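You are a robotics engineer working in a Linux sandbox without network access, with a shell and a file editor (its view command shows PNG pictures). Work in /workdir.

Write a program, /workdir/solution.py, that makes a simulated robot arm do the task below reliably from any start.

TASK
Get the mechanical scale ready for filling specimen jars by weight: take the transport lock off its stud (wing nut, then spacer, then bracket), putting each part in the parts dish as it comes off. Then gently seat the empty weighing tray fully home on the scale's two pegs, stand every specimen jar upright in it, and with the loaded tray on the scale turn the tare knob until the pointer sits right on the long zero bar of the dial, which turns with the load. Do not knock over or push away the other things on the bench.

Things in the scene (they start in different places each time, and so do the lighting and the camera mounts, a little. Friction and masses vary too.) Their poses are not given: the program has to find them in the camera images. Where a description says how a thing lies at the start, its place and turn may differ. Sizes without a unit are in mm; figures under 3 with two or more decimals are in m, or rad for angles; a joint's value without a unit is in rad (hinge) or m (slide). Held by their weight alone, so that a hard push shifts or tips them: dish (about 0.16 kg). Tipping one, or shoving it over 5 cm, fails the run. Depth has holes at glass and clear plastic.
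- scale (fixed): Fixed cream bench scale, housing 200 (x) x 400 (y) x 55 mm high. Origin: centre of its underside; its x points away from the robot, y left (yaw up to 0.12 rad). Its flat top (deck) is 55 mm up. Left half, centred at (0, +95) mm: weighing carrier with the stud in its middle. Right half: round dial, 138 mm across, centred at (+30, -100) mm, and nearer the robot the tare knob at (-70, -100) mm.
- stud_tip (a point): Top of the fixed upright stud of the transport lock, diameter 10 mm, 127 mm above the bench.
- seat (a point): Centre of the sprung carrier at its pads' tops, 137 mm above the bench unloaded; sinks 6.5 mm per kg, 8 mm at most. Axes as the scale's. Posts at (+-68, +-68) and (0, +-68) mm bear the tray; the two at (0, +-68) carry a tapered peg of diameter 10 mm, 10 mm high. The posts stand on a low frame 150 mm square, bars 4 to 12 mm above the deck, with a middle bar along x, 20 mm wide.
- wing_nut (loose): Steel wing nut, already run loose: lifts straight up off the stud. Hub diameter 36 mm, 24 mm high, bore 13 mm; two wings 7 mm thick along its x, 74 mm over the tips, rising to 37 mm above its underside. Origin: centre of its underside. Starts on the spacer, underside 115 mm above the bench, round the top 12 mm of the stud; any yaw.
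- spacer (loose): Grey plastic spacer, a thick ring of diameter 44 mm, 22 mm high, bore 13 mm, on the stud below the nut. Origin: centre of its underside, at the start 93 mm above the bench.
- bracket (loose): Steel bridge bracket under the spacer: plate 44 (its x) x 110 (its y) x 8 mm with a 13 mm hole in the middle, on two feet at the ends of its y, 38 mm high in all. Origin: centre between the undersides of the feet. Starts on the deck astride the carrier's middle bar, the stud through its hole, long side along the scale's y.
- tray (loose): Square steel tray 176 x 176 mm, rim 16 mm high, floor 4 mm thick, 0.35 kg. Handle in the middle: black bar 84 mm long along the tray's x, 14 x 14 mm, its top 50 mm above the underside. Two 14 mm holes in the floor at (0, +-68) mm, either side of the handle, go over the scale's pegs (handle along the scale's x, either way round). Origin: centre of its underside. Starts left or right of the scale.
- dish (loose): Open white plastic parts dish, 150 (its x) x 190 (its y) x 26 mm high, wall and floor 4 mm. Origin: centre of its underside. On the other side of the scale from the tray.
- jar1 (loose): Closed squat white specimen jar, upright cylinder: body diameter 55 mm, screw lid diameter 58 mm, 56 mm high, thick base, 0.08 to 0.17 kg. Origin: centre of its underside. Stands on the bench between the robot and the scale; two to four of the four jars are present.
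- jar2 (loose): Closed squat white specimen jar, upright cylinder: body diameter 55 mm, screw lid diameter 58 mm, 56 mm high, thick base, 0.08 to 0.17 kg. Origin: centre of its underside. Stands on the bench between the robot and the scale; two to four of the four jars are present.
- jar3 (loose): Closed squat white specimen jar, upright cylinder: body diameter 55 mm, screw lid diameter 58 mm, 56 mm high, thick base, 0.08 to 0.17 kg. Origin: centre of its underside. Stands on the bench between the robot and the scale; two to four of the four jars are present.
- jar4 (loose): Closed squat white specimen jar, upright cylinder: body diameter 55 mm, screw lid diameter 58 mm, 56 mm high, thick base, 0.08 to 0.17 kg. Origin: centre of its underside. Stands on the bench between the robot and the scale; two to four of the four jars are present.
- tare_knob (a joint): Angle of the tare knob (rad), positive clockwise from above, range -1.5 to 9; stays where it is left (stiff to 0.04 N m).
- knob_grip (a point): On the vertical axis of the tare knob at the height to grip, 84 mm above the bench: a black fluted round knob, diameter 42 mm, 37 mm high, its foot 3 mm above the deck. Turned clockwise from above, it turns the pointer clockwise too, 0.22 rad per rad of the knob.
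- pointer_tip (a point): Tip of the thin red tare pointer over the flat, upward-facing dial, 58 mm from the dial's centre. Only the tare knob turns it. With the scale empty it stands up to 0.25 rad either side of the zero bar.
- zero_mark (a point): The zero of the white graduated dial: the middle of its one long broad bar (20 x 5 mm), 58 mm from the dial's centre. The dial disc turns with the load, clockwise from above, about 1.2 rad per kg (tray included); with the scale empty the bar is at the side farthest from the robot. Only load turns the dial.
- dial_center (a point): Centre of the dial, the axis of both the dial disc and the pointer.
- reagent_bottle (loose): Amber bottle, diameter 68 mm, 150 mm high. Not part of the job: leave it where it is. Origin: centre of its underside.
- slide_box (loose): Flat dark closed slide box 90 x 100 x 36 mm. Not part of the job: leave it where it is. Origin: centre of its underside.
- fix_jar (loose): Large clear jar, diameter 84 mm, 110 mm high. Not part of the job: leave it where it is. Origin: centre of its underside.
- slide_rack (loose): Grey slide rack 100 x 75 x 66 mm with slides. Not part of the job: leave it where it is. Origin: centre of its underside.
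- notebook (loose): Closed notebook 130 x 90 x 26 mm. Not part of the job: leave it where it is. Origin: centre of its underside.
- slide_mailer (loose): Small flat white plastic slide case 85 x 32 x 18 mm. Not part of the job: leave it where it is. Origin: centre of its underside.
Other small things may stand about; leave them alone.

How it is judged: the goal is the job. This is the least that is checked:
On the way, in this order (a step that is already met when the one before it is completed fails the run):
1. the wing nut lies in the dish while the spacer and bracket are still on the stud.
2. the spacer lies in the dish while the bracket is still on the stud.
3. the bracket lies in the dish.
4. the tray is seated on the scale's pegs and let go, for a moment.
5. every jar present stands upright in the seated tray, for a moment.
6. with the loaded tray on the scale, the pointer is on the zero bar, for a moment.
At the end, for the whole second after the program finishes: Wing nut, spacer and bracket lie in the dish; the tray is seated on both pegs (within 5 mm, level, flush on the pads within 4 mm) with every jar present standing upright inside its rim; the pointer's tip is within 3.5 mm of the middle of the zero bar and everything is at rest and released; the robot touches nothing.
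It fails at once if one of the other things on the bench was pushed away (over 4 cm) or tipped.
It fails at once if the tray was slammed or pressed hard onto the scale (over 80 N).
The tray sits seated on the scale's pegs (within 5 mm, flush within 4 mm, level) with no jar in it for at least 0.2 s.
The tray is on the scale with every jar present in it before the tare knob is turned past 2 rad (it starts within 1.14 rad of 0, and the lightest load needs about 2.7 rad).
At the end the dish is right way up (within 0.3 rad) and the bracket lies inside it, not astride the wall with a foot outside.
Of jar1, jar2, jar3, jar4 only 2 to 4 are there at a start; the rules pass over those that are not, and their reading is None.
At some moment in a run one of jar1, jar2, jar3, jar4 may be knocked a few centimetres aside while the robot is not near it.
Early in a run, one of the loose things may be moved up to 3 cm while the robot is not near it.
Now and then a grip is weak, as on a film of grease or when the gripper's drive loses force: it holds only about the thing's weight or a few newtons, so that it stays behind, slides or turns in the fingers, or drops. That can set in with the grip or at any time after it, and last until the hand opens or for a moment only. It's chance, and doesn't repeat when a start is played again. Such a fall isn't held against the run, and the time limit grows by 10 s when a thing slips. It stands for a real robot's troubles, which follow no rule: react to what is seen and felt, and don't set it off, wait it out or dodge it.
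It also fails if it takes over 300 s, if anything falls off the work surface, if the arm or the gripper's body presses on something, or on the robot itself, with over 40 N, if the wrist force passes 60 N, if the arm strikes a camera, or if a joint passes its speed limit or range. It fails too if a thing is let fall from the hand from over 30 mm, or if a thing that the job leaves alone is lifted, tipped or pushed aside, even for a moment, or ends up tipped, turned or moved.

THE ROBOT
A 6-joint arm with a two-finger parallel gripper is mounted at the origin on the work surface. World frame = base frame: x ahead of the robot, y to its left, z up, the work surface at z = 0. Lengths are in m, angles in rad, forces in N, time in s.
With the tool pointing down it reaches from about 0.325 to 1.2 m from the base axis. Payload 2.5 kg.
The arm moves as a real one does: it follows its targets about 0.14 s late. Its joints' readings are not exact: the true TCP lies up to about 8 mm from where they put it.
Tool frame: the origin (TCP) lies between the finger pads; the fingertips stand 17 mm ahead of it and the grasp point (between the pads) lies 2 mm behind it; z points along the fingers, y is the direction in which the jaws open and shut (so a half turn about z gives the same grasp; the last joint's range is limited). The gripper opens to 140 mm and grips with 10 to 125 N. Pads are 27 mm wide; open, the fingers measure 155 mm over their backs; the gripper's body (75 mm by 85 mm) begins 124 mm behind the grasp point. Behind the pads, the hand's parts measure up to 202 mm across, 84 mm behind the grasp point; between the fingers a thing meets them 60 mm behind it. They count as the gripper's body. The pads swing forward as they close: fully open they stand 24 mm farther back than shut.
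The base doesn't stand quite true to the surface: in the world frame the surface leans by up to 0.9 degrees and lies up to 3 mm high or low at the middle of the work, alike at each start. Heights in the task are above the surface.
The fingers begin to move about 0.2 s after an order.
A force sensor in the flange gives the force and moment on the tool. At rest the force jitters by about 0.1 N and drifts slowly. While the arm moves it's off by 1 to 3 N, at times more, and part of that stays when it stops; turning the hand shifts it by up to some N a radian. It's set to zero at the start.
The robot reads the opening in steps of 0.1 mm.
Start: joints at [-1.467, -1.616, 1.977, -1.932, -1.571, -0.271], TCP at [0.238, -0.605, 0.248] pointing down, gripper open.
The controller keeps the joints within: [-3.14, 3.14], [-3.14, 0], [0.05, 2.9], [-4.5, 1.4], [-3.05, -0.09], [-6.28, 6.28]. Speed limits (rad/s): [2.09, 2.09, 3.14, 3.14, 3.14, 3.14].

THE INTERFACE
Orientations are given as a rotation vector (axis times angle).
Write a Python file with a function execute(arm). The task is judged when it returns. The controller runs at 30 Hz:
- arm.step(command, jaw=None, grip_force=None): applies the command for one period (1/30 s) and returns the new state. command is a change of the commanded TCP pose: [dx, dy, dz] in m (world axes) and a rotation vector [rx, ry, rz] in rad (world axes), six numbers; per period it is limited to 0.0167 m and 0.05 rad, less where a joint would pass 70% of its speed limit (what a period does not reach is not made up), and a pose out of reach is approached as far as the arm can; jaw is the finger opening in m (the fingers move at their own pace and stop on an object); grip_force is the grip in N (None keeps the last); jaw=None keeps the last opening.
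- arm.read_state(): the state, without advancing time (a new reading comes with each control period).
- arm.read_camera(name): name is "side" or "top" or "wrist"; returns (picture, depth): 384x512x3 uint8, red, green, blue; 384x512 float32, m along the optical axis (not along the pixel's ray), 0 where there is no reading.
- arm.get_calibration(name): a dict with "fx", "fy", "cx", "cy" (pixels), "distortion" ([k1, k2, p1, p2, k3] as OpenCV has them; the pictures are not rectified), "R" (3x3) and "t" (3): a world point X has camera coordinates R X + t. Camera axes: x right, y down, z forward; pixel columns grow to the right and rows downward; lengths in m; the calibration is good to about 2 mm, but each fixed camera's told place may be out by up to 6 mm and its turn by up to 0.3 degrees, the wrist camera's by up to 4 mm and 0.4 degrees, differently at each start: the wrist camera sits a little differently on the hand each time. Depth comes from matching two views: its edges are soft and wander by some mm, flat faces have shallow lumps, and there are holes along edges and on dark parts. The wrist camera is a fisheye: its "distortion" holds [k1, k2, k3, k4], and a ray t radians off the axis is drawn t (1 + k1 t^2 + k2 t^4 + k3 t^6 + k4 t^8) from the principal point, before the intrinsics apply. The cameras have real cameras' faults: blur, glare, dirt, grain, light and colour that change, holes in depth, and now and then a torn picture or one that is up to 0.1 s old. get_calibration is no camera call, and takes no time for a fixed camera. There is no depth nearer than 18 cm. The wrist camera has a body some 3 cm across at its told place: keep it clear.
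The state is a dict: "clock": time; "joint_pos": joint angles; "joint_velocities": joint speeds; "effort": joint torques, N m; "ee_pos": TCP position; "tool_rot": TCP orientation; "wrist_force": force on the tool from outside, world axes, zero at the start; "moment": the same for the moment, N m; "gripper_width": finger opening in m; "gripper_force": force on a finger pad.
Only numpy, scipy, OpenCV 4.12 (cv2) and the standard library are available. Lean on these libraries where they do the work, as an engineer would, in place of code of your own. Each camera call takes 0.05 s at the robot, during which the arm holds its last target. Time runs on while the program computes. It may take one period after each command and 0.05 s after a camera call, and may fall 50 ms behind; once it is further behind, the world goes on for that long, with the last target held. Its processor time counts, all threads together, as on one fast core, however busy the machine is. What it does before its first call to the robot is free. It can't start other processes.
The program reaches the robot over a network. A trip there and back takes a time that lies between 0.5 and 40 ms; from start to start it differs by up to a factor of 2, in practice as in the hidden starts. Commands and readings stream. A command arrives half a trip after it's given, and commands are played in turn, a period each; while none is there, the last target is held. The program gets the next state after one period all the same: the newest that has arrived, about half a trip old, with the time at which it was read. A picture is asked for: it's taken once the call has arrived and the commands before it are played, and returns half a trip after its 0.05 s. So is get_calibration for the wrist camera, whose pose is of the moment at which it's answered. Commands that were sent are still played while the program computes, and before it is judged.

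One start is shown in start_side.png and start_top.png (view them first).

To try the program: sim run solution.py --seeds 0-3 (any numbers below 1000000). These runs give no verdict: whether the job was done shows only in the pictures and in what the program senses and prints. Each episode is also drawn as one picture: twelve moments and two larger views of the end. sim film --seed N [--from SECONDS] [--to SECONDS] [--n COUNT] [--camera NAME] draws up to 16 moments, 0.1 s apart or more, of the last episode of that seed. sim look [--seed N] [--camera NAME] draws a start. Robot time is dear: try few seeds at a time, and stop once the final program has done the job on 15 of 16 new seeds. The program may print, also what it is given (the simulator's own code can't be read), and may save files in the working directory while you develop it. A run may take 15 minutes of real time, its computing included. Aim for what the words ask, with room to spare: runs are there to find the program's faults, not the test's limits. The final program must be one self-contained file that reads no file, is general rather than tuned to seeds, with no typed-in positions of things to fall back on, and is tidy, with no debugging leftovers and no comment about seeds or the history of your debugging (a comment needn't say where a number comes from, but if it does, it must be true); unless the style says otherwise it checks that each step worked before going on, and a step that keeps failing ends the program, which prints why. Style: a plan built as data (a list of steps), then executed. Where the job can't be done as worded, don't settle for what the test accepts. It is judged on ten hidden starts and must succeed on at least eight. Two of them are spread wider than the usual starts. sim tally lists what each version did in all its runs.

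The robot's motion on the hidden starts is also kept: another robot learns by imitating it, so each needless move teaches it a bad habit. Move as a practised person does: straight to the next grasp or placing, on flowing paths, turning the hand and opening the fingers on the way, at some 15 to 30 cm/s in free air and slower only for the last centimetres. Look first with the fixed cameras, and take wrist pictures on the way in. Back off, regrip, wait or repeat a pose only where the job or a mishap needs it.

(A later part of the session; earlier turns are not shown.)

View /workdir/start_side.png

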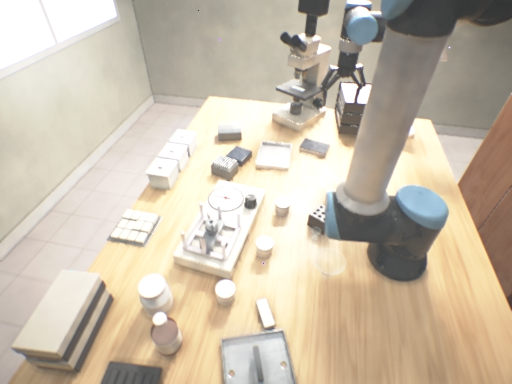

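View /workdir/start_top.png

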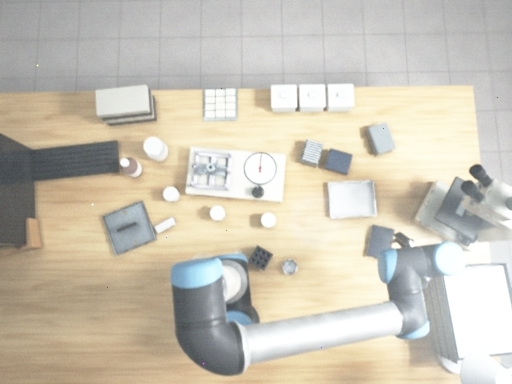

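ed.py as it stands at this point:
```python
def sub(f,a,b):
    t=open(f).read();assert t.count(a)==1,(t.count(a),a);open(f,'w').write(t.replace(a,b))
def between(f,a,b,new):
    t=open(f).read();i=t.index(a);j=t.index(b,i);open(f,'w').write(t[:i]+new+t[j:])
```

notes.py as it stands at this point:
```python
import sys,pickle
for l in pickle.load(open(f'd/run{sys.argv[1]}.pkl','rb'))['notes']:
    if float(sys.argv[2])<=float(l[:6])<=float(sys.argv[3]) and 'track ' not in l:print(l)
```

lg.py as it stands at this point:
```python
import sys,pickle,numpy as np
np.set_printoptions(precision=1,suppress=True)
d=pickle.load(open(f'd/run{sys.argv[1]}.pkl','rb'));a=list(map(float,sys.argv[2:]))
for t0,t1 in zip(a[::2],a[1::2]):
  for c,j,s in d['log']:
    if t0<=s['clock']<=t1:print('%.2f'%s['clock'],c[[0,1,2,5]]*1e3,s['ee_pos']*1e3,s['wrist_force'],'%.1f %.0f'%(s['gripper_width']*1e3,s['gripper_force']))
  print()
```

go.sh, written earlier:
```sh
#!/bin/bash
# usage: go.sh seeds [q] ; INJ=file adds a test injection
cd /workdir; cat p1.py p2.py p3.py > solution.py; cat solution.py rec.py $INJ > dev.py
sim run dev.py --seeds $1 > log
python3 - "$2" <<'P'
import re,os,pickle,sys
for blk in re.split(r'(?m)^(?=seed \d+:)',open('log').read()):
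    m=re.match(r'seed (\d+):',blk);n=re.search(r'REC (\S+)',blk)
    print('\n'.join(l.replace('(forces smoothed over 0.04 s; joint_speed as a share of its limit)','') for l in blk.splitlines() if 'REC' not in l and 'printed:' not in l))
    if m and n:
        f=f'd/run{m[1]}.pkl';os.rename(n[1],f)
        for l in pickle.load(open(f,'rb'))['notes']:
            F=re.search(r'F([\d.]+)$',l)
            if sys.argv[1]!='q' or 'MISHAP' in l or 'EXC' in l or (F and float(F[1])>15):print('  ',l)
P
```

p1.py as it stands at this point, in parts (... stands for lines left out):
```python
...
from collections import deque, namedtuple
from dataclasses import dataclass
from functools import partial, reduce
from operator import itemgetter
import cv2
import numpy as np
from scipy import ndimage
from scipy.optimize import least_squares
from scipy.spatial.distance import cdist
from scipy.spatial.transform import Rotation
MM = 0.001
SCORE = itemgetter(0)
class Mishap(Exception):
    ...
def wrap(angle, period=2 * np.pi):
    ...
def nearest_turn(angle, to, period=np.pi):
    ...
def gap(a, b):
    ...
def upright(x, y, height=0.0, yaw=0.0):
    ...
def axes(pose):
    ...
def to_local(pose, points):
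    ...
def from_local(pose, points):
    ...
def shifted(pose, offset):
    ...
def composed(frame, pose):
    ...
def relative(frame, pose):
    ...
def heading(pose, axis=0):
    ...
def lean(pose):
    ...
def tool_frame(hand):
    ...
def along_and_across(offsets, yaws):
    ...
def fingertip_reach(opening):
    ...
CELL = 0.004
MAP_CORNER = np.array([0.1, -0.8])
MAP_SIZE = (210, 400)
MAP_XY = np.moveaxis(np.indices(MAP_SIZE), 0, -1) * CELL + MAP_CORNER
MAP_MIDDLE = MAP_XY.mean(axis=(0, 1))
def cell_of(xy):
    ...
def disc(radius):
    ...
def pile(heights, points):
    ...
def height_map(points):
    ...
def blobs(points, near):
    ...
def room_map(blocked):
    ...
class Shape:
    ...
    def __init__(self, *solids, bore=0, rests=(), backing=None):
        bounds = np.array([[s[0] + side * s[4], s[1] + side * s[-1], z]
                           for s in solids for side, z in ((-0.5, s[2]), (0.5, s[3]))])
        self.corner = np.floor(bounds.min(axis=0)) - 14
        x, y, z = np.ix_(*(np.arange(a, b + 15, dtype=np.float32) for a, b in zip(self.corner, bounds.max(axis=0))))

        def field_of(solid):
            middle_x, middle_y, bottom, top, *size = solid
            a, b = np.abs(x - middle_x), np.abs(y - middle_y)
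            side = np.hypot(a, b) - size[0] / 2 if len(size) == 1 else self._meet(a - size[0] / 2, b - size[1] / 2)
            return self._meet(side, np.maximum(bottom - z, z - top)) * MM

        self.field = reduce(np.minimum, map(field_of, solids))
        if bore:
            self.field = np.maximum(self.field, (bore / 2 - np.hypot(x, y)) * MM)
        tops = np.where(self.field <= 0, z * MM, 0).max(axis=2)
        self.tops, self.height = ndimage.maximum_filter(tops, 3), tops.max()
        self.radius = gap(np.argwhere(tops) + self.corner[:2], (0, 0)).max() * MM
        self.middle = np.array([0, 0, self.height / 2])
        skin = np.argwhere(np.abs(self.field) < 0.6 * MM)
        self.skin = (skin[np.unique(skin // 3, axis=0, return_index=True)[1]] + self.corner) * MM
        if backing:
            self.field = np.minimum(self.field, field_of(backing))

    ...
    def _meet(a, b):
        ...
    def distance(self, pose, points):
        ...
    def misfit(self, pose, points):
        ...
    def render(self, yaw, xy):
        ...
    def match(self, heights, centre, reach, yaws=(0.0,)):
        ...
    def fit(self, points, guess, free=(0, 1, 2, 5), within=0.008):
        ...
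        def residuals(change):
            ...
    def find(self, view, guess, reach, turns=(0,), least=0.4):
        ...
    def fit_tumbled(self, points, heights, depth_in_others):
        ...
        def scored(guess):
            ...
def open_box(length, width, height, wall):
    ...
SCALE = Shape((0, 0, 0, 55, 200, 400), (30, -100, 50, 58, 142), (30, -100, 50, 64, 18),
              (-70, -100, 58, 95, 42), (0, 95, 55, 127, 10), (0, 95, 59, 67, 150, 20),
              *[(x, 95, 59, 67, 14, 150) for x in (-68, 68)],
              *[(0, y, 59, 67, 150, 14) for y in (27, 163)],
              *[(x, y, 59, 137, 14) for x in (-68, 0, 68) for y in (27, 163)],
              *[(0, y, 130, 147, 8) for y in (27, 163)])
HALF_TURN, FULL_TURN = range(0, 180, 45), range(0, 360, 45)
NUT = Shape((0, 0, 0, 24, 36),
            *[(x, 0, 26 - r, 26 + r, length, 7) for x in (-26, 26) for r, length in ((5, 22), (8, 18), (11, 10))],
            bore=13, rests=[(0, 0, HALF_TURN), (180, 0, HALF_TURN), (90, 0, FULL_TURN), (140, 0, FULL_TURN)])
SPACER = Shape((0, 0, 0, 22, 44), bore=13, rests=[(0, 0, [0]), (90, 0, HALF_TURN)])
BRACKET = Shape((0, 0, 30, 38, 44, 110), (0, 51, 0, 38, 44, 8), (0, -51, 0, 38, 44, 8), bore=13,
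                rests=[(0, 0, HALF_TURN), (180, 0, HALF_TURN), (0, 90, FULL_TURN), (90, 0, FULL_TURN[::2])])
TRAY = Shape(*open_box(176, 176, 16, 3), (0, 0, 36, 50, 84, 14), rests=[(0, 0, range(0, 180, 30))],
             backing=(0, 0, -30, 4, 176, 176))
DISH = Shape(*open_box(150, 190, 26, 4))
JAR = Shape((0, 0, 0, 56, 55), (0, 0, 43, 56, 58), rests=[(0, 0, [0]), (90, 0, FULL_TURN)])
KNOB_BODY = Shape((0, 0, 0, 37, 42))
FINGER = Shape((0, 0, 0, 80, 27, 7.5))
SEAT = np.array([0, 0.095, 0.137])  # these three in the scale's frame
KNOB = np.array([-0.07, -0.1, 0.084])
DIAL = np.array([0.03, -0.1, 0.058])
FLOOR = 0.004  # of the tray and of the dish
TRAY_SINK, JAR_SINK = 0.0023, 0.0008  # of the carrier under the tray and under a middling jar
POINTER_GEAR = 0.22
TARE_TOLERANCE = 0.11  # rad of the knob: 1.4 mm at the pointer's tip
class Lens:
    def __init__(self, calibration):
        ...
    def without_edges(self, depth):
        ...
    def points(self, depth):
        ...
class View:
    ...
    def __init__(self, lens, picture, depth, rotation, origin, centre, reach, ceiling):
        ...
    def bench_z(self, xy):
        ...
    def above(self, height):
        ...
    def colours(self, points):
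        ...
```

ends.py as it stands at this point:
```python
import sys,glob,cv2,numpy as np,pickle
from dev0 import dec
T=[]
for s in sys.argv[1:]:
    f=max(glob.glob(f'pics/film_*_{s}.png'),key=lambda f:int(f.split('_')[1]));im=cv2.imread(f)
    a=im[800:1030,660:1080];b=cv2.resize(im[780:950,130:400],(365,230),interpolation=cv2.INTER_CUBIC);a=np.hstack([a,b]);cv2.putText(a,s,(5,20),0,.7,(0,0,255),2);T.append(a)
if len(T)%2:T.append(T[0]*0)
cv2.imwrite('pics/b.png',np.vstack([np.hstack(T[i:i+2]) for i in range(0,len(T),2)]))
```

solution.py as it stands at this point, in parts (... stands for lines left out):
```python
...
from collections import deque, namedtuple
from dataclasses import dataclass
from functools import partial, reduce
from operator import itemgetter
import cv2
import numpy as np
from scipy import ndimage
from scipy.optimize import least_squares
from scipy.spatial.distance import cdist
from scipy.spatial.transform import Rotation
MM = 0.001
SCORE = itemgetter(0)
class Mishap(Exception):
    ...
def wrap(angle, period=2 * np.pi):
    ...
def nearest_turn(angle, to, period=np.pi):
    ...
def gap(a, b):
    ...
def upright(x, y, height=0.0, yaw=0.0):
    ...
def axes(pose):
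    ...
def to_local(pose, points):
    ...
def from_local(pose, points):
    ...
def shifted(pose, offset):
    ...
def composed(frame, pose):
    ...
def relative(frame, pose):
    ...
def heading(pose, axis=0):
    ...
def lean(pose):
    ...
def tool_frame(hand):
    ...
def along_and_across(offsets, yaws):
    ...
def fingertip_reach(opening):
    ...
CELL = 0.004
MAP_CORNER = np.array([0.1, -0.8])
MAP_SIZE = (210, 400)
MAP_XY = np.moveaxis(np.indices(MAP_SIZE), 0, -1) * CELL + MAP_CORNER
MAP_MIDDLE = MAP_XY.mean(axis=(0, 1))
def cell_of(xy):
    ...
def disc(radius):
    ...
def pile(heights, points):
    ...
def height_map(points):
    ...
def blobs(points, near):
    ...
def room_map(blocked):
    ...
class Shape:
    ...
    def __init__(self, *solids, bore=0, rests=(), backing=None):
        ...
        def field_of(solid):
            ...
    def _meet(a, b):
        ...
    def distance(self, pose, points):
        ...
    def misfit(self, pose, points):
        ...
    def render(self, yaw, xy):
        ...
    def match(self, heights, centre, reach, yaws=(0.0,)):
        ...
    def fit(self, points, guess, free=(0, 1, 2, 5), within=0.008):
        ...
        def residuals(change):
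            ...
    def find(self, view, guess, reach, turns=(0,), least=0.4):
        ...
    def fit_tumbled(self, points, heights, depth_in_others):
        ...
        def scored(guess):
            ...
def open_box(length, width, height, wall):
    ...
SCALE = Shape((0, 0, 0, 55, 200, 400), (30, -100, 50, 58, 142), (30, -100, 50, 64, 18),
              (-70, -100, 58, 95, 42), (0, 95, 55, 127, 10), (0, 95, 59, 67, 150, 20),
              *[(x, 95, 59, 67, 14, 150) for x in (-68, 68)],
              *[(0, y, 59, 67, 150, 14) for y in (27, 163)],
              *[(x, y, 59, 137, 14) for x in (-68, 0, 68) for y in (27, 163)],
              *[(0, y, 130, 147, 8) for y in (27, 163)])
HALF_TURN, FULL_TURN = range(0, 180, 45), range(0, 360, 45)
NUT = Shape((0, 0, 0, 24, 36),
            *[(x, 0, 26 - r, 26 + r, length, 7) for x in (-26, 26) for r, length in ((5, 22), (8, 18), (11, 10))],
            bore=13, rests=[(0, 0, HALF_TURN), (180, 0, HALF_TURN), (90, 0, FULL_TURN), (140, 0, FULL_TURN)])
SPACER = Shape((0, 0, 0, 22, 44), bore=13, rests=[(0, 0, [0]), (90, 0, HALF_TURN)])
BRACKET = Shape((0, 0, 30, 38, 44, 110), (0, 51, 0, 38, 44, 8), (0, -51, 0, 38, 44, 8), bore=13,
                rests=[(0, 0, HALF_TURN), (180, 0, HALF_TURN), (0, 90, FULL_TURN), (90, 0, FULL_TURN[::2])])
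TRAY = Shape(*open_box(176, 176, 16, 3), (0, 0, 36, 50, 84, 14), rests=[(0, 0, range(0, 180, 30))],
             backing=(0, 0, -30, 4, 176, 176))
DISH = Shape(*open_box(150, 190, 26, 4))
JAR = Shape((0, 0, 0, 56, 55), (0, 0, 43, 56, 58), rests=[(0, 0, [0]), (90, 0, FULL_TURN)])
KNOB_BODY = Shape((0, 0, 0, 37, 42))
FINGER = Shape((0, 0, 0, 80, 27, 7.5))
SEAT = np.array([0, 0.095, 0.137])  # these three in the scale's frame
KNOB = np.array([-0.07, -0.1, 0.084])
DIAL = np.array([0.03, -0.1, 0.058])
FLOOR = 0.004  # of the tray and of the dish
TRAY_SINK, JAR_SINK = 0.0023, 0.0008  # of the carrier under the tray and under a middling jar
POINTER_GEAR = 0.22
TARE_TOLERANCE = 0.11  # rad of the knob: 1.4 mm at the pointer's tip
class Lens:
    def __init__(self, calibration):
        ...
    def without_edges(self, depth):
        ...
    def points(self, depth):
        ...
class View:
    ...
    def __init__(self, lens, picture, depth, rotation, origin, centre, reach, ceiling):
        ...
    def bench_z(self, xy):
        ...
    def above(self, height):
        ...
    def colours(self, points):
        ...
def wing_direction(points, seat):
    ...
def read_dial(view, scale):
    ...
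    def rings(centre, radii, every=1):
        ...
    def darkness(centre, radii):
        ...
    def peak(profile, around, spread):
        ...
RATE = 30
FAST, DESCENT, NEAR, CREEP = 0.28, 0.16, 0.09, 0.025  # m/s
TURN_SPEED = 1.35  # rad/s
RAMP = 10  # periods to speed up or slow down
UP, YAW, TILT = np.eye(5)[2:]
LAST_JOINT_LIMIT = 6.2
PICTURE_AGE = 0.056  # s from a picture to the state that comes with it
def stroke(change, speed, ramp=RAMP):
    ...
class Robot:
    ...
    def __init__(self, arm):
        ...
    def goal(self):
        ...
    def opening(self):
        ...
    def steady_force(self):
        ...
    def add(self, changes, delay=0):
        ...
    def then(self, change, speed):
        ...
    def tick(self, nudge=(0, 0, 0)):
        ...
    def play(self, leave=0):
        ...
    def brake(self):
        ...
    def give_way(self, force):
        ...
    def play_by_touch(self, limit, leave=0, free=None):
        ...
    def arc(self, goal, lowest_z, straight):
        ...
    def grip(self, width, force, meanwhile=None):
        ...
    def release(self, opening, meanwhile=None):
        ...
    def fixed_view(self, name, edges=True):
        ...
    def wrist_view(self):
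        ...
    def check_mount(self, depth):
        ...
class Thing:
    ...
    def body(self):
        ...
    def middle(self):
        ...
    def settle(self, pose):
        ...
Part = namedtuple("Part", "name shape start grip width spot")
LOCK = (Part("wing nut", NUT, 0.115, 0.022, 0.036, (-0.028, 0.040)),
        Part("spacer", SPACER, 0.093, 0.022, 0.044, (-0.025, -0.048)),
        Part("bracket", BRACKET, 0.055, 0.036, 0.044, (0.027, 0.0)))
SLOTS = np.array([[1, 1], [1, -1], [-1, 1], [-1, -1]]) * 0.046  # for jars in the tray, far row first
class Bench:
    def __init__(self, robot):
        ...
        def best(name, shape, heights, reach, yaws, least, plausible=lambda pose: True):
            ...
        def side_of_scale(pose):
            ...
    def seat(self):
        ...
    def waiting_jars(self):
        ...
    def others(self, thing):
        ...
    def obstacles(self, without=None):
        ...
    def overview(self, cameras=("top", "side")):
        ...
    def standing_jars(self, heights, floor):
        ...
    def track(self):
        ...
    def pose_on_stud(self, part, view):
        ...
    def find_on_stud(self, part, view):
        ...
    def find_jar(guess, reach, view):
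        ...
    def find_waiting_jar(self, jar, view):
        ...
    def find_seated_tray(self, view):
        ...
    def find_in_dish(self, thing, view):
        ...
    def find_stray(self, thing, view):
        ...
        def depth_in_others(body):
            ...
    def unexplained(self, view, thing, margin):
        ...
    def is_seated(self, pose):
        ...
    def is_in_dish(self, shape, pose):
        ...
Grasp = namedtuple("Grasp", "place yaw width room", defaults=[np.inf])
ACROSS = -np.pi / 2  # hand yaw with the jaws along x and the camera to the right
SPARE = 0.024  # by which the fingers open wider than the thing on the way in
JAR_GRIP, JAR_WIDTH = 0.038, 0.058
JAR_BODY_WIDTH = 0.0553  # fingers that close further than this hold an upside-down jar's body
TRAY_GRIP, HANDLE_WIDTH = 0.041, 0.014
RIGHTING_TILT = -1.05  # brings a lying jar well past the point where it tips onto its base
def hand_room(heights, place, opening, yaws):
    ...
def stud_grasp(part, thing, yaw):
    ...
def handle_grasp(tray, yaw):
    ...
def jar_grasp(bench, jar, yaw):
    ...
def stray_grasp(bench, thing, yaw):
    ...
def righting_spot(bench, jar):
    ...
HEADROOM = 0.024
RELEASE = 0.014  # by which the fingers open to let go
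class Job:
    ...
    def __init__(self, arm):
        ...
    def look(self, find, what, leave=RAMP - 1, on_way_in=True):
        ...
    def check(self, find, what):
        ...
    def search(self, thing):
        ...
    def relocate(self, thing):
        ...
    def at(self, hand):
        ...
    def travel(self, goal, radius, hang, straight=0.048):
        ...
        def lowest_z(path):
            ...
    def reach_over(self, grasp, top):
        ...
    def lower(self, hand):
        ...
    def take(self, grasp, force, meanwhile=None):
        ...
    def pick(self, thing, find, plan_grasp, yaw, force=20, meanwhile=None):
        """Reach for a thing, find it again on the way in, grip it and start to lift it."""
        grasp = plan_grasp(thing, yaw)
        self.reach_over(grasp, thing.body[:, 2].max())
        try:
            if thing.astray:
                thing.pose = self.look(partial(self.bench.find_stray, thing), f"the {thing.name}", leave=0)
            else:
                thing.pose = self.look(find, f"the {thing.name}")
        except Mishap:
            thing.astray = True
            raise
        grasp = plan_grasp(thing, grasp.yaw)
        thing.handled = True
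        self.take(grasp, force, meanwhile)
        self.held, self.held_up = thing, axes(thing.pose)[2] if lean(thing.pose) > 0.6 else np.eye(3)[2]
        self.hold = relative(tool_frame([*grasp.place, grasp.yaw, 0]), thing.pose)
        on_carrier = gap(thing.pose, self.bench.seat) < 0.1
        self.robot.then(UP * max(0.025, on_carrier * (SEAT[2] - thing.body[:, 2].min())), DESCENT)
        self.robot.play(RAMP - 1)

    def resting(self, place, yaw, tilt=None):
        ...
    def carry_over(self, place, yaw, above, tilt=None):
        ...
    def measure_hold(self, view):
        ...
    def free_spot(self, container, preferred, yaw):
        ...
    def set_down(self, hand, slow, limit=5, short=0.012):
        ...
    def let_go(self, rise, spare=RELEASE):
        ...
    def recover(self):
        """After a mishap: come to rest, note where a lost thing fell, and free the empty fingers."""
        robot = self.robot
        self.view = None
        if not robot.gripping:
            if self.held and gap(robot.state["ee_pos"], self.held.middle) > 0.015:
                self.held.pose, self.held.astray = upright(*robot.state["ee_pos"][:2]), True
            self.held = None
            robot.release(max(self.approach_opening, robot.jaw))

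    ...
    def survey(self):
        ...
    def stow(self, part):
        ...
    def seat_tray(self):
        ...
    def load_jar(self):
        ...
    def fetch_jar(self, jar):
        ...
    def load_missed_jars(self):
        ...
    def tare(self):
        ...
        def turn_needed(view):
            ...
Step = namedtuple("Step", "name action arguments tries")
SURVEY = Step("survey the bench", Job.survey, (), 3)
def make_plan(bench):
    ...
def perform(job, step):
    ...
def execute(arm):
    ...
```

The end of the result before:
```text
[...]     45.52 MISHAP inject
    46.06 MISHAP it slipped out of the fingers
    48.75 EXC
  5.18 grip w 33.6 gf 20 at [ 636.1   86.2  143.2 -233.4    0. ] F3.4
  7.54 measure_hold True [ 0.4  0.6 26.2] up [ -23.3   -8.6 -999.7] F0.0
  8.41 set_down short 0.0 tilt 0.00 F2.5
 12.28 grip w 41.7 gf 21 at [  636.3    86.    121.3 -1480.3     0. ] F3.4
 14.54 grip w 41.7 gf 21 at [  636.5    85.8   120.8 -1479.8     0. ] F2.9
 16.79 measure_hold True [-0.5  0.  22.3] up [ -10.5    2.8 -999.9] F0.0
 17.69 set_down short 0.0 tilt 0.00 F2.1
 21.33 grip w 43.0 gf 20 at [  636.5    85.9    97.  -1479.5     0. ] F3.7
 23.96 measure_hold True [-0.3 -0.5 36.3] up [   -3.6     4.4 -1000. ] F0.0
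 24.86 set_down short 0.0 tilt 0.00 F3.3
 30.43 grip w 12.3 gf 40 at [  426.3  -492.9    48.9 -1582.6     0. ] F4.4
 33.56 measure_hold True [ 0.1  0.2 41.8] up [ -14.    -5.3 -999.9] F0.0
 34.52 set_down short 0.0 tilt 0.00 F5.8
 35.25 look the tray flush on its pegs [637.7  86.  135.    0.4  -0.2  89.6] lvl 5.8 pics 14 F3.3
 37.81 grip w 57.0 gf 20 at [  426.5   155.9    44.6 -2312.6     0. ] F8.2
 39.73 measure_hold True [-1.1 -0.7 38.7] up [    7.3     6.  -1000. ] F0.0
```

```bash
cd /workdir; python3 - <<'E'
from ed import *
sub('p1.py',"        bounds = np.array(","        self.rests = rests\n        bounds = np.array(")
E
INJ=inj3.py ./go.sh 14 q; python3 notes.py 14 0 200 | grep -E 'hold|dial|knob|set_down|grip' | sed -n '2p;14,$p'; python3 lg.py 14 5.2 7.6 | awk 'NR%5==0{print $1,$(NF-1),$NF}' | xargs; sim tally | tail -2
```

```text

seed 14: ran (125.07 s, 3.08 s of it while the program computed)
  peaks : {'wrist_N': 26.04, 'joint_speed': 0.55}
    put the bracket in the dish, try 1: it slipped out of the fingers
    stand jar 1 in the tray, try 1: it slipped out of the fingers
    stand jar 1 in the tray, try 2: the jar was not lid up and had to be turned on the bench
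    stand jar 1 in the tray, try 3: the jar was not lid up and had to be turned on the bench
    stand jar 1 in the tray, try 4: the jar was not lid up and had to be turned on the bench
    stand jar 1 in the tray, try 5: the jar was not lid up and had to be turned on the bench
    turn the pointer onto the zero bar, try 1: the knob slipped in the fingers
    turn the pointer onto the zero bar, try 2: it slipped out of the fingers
    The scale is unlocked, loaded with 2 jars and tared.
1 run
    19.55 MISHAP it slipped out of the fingers
    45.96 MISHAP inject
    46.49 MISHAP it slipped out of the fingers
    49.37 fit_tumbled MISHAP n 293 0.82 [ 420.9 -155.4   27.2 1519.7  178.3 -177.1] lean 1.53 F0.0
    55.05 fit_tumbled MISHAP n 564 0.92 [ 324.8 -128.7   27.5 1519.4 -227.9 -291.3] lean 1.53 F0.0
    64.34 MISHAP the jar was not lid up and had to be turned on the bench
    65.72 fit_tumbled MISHAP n 311 0.79 [ 387.6 -159.9   32.  1266.1 1302.5 1139.4] lean 1.68 F0.0
    67.86 fit_tumbled MISHAP n 616 0.91 [  446.1  -159.9    27.5   830.9 -1362.4  -866.6] lean 1.53 F0.0
    75.75 MISHAP the jar was not lid up and had to be turned on the bench
    77.11 fit_tumbled MISHAP n 255 0.75 [ 439.7 -187.7   -0.1   22.8   43.1  104.1] lean 0.05 F0.0
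    79.22 fit_tumbled MISHAP n 551 0.88 [ 443.9 -188.6    0.     6.6   -9.5 -241. ] lean 0.01 F0.0
    87.09 MISHAP the jar was not lid up and had to be turned on the bench
    88.46 fit_tumbled MISHAP n 297 0.81 [  438.5  -219.8    27.    417.8 -2347.3 -2488.5] lean 1.51 F0.0
    89.89 fit_tumbled MISHAP n 616 0.91 [ 440.6 -220.6   27.5  653.5 2385.5 2484.3] lean 1.53 F0.0
    96.83 MISHAP the jar was not lid up and had to be turned on the bench
    98.17 fit_tumbled MISHAP n 266 0.78 [ 441.9 -215.2   -0.    23.5   39.4 -278.1] lean 0.05 F0.0
   100.40 fit_tumbled MISHAP n 578 0.90 [ 444.9 -216.7   -0.    -0.8    2.   314.7] lean 0.00 F0.0
   117.06 MISHAP the knob slipped in the fingers
   117.09 MISHAP it slipped out of the fingers
  7.54 measure_hold True [ 0.1  0.6 22.5] up [ -14.9  -13.9 -999.8] F0.0
 38.24 grip w 57.0 gf 20 at [  426.1   156.5    44.5 -2310.2     0. ] F5.8
 40.16 measure_hold True [-0.7 -0.6 38.6] up [    6.      2.3 -1000. ] F0.0
 57.35 grip w 56.7 gf 19 at [  315.9  -154.7    40.1 -3528.6    -0. ] F16.5
 62.21 measure_hold True [ 1.2 30.2  8.2] up [-325.   -33.4 -945.1] F0.0
 63.21 set_down short 0.0 tilt 0.00 F2.6
 69.16 grip w 55.6 gf 19 at [ 418.1 -159.8   40.7    1.9    0. ] F6.5
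 70.94 measure_hold True [28.1  1.4  7.8] up [  24.7  -85.4 -996. ] F0.0
 73.44 set_down short 0.0 tilt -1.05 F2.4
 80.50 grip w 54.1 gf 20 at [ 443.5 -188.9   45.1   -0.    -0. ] F5.2
 82.25 measure_hold True [ 0.5 -0.2 38.5] up [ -24.    -3.3 -999.7] F0.0
 84.78 set_down short 0.0 tilt -1.05 F2.7
 91.22 grip w 55.3 gf 19 at [ 441.  -192.7   40.4 1537.4    0. ] F6.7
 91.95 measure_hold True [ 4.7  3.4 35. ] up [-984.7  172.8   24.4] F0.0
 94.52 set_down short 0.0 tilt -1.05 F2.6
101.67 grip w 57.0 gf 20 at [ 445.  -216.7   44.9    0.    -0. ] F5.9
103.99 measure_hold True [-0.2 -0.1 38.5] up [   1.6  -15.3 -999.9] F0.0
104.72 set_down short 0.0 tilt -0.00 F2.5
108.28 grip w 57.0 gf 20 at [  440.2   -35.6    44.8 -1525.3     0. ] F6.4
110.16 measure_hold True [-0.2 -0.3 38.7] up [   -2.1    -0.7 -1000. ] F0.0
110.89 set_down short -0.0 tilt 0.00 F3.0
113.74 look the knob [ 582.2 -116.4   58.     0.     0.   137.3] lvl 6.4 pics 36 F2.9
114.91 grip w 40.9 gf 18 at [  582.2  -116.4    90.4 -3612.9     0. ] F11.2
117.06 look the dial 1398.3793667486852 lvl 6.1 pics 37 F0.0
117.06 MISHAP the knob slipped in the fingers
118.35 look the dial 1390.503762779634 lvl 6.4 pics 38 F3.3
119.73 look the knob [ 582.  -116.1   58.3    0.     0.   -54.9] lvl 6.4 pics 39 F1.9
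120.90 grip w 41.1 gf 18 at [  582.   -116.1    90.4 -4501.7    -0. ] F5.7
122.38 look the dial 9.330942148186054 lvl 6.1 pics 40 F0.0
123.21 look the dial 24.810947782809166 lvl 5.4 pics 41 F3.2
5.35 33.6 20 5.52 33.6 20 5.68 33.6 20 5.85 33.6 20 6.02 33.6 20 6.18 33.6 20 6.35 33.6 20 6.52 33.6 20 6.68 33.6 20 6.85 33.6 20 7.02 33.6 20 7.18 33.6 20 7.35 33.6 20 7.58 33.6 20
version 14, dev.py: 1 runs, on seeds 14; peak wrist force 26 N, highest fall 22 mm, largest shift of a thing to be left alone 0 mm
The program as it stands hasn't run.
```

```bash
cd /workdir; python3 - <<'E'
from ed import *
sub('p3.py',"        if not robot.gripping:\n","        if not (self.held and robot.gripping):\n")
between('p3.py',"        grasp = plan_grasp(thing, yaw)\n","        except Mishap:",'''
        def lying_still(view):
            pose, before = self.bench.find_stray(thing, view), thing.middle
            if pose is None:
                return None
            thing.pose = pose
            return pose if gap(before, thing.middle) < 0.004 else None

        grasp = plan_grasp(thing, yaw)
        self.reach_over(grasp, thing.body[:, 2].max())
        try:
            if thing.astray:
                self.look(lying_still, f"the {thing.name} at rest", leave=0)
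            else:
                thing.pose = self.look(find, f"the {thing.name}")
''')
E
cat p1.py p2.py p3.py > solution.py; cat solution.py > sv.py; cat >> sv.py <<'E'
import pickle
def execute(arm):
    j=Job(arm);ov=Bench.overview;keep=[]
    def o(s,*a): keep.append(ov(s,*a));return keep[-1]
    Bench.overview=o
    j.survey();b=j.bench;views,H=keep[0];top=views[0]
    low=np.where(cv2.dilate(H,disc(.008))<.04,H,0);Y=np.linspace(-np.pi/2,np.pi/2,24,endpoint=False);m=upright(*MAP_MIDDLE)
    def ok(p):
        x,y,_=to_local(b.scale.pose,p[:3]);return np.sign(y)*(np.percentile(H[gap(MAP_XY,p)<.075],80)<.018 and x<.12 and abs(y)>.12 and .33<gap(p,(0,0))<.88)
    f=lambda L:' '.join('%.2f'%s for s in L)
    print('tray',f([s for s,p in TRAY.match(H,m,.62,Y) if ok(p)][:2]),'dish',f([s for s,p in DISH.match(low,m,.62,Y) if ok(p)==-ok(b.tray.pose)][:2]),'hol',f([100*np.percentile(H[gap(MAP_XY,t.pose)<.075],80) for t in(b.tray,b.dish)]),'r',f([gap(t.pose,(0,0)) for t in(b.tray,b.dish)]),'jars',f([s for s,p in b.standing_jars(H,0)]),'room %.0f'%min(1e3*jar_grasp(b,x,ACROSS).room for x in b.jars),'sc',b.scale.pose[[0,1,5]].round(2))
    im=top.picture[...,::-1].copy();im=cv2.convertScaleAbs(im,alpha=min(3,150/im[100:280].mean()))
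    for t,c in [(b.tray,(255,0,0)),(b.dish,(0,160,0))]+[(x,(0,0,255)) for x in b.jars]:
        q=top.lens.matrix@((t.middle-top.origin)@top.rotation);cv2.circle(im,(q[:2]/q[2]).astype(int),3,c,-1)
    n='/workdir/d/v%d.png'%(abs(top.origin[0])*1e9%1e6);cv2.imwrite(n,im[115:290,70:440]);print(n)
E
sim run sv.py --seeds 100-139 > log2; grep -E 'tray|rror|Mishap' log2; python3 - <<'E'
import re,cv2,numpy as np
T=[]
for b in re.split(r'(?m)^(?=seed \d+:)',open('log2').read()):
    n=re.search(r'/workdir/d/v\S+',b)
    if n:im=cv2.imread(n[0]);cv2.putText(im,b[5:8],(2,170),0,.5,(0,0,255));T.append(im)
while len(T)%5:T.append(T[0]*0)
cv2.imwrite('pics/b.png',np.vstack([np.hstack(T[i:i+5]) for i in range(0,len(T),5)]))
E
```

View /workdir/pics/b.png

```text
    tray 0.85 0.56 dish 0.63 0.31 hol 0.81 0.55 r 0.50 0.68 jars 0.85 0.85 0.83 room 13 sc [ 0.64  0.   -0.11]
    tray 0.84 0.65 dish 0.61 0.27 hol 0.80 0.66 r 0.64 0.63 jars 0.88 0.87 0.85 room 19 sc [ 0.64 -0.01  0.02]
    tray 0.75 0.43 dish 0.63 0.30 hol 1.06 0.56 r 0.59 0.51 jars 0.85 0.82 room 12 sc [ 0.61 -0.   -0.05]
    tray 0.86 0.51 dish 0.53 hol 1.04 0.57 r 0.51 0.57 jars 0.87 0.82 room 14 sc [ 0.62 -0.01  0.09]
    tray 0.87 0.40 dish 0.49 0.31 hol 0.84 0.65 r 0.55 0.51 jars 0.88 0.87 room 30 sc [ 0.63  0.01 -0.09]
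    tray 0.83 0.71 dish 0.52 0.25 hol 0.94 0.69 r 0.66 0.58 jars 0.82 0.81 room 22 sc [ 0.6  -0.02  0.01]
    tray 0.88 0.65 dish 0.60 0.38 hol 1.00 0.66 r 0.65 0.59 jars 0.87 0.87 room 55 sc [ 0.65 -0.03 -0.01]
    tray 0.84 0.53 dish 0.54 0.24 hol 0.81 0.63 r 0.62 0.71 jars 0.86 0.84 room 19 sc [ 0.63 -0.    0.06]
    tray 0.88 0.67 dish 0.63 hol 0.87 0.79 r 0.68 0.60 jars 0.88 0.85 room 42 sc [ 0.64  0.01 -0.04]
    tray 0.65 0.52 dish 0.57 0.28 hol 1.51 0.75 r 0.69 0.58 jars 0.82 0.82 0.81 room 19 sc [ 0.62  0.02 -0.04]
    tray 0.80 0.74 dish 0.64 0.30 hol 0.92 0.69 r 0.60 0.67 jars 0.86 0.86 0.85 0.82 room 17 sc [ 0.64 -0.    0.  ]
    tray 0.78 0.42 dish 0.65 0.32 hol 1.01 0.70 r 0.59 0.67 jars 0.87 0.83 room 39 sc [ 0.64 -0.03  0.05]
    tray 0.78 0.55 dish 0.62 0.22 hol 1.35 0.70 r 0.65 0.72 jars 0.82 0.79 0.77 room 17 sc [ 0.61  0.01 -0.11]
    tray 0.82 0.43 dish 0.60 0.32 hol 1.34 0.59 r 0.58 0.61 jars 0.86 0.84 room 19 sc [ 0.61 -0.02  0.03]
    tray 0.80 0.53 dish 0.68 0.33 hol 1.02 0.63 r 0.61 0.66 jars 0.89 0.86 0.86 room 34 sc [ 0.64 -0.02  0.05]
    tray 0.80 0.48 dish 0.59 0.26 hol 0.95 0.65 r 0.61 0.50 jars 0.86 0.86 0.85 0.85 room 15 sc [ 0.64 -0.    0.08]
    tray 0.82 0.55 dish 0.50 0.26 hol 0.91 0.76 r 0.62 0.66 jars 0.85 0.85 room 23 sc [0.61 0.02 0.11]
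    tray 0.83 0.63 dish 0.59 hol 1.04 0.70 r 0.60 0.56 jars 0.84 0.81 room 15 sc [ 0.64 -0.02 -0.04]
    tray 0.80 0.71 dish 0.72 0.20 hol 0.91 0.63 r 0.58 0.46 jars 0.88 0.86 0.84 room 14 sc [ 0.65  0.03 -0.06]
    tray 0.87 0.44 dish 0.54 0.27 hol 1.06 0.72 r 0.64 0.71 jars 0.87 0.86 room 31 sc [ 0.64  0.02 -0.09]
    tray 0.85 0.66 dish 0.73 0.35 hol 0.86 0.66 r 0.61 0.56 jars 0.90 0.84 room 19 sc [ 0.64 -0.03  0.03]
    tray 0.77 0.54 dish 0.59 0.21 hol 1.22 0.62 r 0.66 0.66 jars 0.85 0.81 0.81 0.78 room 14 sc [ 0.64 -0.01  0.02]
    tray 0.80 0.50 dish 0.63 0.23 hol 1.07 0.64 r 0.53 0.54 jars 0.88 0.85 room 23 sc [ 0.64 -0.03 -0.07]
    tray 0.80 0.64 dish 0.59 0.36 hol 1.20 0.64 r 0.56 0.68 jars 0.88 0.86 room 14 sc [ 0.63 -0.03 -0.08]
    tray 0.74 0.53 dish 0.56 0.35 hol 1.12 0.58 r 0.62 0.55 jars 0.81 0.79 0.77 0.74 room 14 sc [0.63 0.02 0.07]
    tray 0.80 0.47 dish 0.73 0.33 hol 1.24 0.61 r 0.66 0.48 jars 0.89 0.87 0.86 0.83 room 12 sc [ 0.64 -0.   -0.08]
    tray 0.86 0.61 dish 0.55 0.28 hol 0.93 0.74 r 0.56 0.63 jars 0.90 0.87 0.84 room 12 sc [0.61 0.03 0.12]
seed 127: stopped at 0.17 s: the program stopped with an error, or used up its computing time (0.17 s)
        print('tray',f([s for s,p in TRAY.match(H,m,.62,Y) if ok(p)][:2]),'dish',f([s for s,p in DISH.match(low,m,.62,Y) if ok(p)==-ok(b.tray.pose)][:2]),'hol',f([100*np.percentile(H[gap(MAP_XY,t.pose)<.075],80) for t in(b.tray,b.dish)]),'r',f([gap(t.pose,(0,0)) for t in(b.tray,b.dish)]),'jars',f([s for s,p in b.standing_jars(H,0)]),'room %.0f'%min(1e3*jar_grasp(b,x,ACROSS).room for x in b.jars),'sc',b.scale.pose[[0,1,5]].round(2))
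    IndexError: index -1 is out of bounds for axis 0 with size 0
    tray 0.80 0.54 dish 0.68 0.37 hol 0.92 0.59 r 0.58 0.49 jars 0.86 0.86 room 15 sc [ 0.63 -0.   -0.02]
    tray 0.86 0.55 dish 0.49 0.28 hol 0.96 0.59 r 0.58 0.70 jars 0.88 0.84 room 18 sc [ 0.62 -0.02  0.1 ]
    tray 0.79 0.46 dish 0.58 0.27 hol 1.20 0.52 r 0.71 0.51 jars 0.83 0.80 room 38 sc [ 0.63 -0.03 -0.02]
seed 131: stopped at 0.17 s: the program stopped with an error, or used up its computing time (0.17 s)
        print('tray',f([s for s,p in TRAY.match(H,m,.62,Y) if ok(p)][:2]),'dish',f([s for s,p in DISH.match(low,m,.62,Y) if ok(p)==-ok(b.tray.pose)][:2]),'hol',f([100*np.percentile(H[gap(MAP_XY,t.pose)<.075],80) for t in(b.tray,b.dish)]),'r',f([gap(t.pose,(0,0)) for t in(b.tray,b.dish)]),'jars',f([s for s,p in b.standing_jars(H,0)]),'room %.0f'%min(1e3*jar_grasp(b,x,ACROSS).room for x in b.jars),'sc',b.scale.pose[[0,1,5]].round(2))
    IndexError: index -1 is out of bounds for axis 0 with size 0
    tray 0.87 0.57 dish 0.52 0.24 hol 0.83 0.75 r 0.60 0.65 jars 0.88 0.86 0.85 0.85 room 14 sc [0.61 0.02 0.08]
    tray 0.80 0.61 dish 0.62 0.24 hol 0.98 0.61 r 0.68 0.65 jars 0.86 0.85 0.83 room 17 sc [ 0.64 -0.01  0.02]
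    tray 0.72 0.52 dish 0.67 0.33 hol 1.23 0.62 r 0.66 0.47 jars 0.86 0.82 room 15 sc [ 0.65 -0.    0.07]
    tray 0.86 0.50 dish 0.60 0.34 hol 0.78 0.61 r 0.56 0.68 jars 0.86 0.84 0.83 room 15 sc [ 0.62 -0.01  0.11]
    tray 0.88 0.43 dish 0.49 0.23 hol 0.80 0.67 r 0.44 0.56 jars 0.89 0.89 0.87 0.82 room 11 sc [ 0.61 -0.02 -0.03]
    tray 0.79 0.52 dish 0.62 0.24 hol 1.19 0.72 r 0.71 0.63 jars 0.89 0.88 0.86 0.85 room 30 sc [ 0.64 -0.02  0.03]
    tray 0.80 0.54 dish 0.72 0.33 hol 0.83 0.60 r 0.59 0.48 jars 0.88 0.88 0.86 0.79 room 23 sc [0.63 0.02 0.12]
    tray 0.88 0.50 dish 0.55 0.27 hol 0.90 0.63 r 0.62 0.48 jars 0.89 0.80 room 18 sc [ 0.62  0.   -0.1 ]
```

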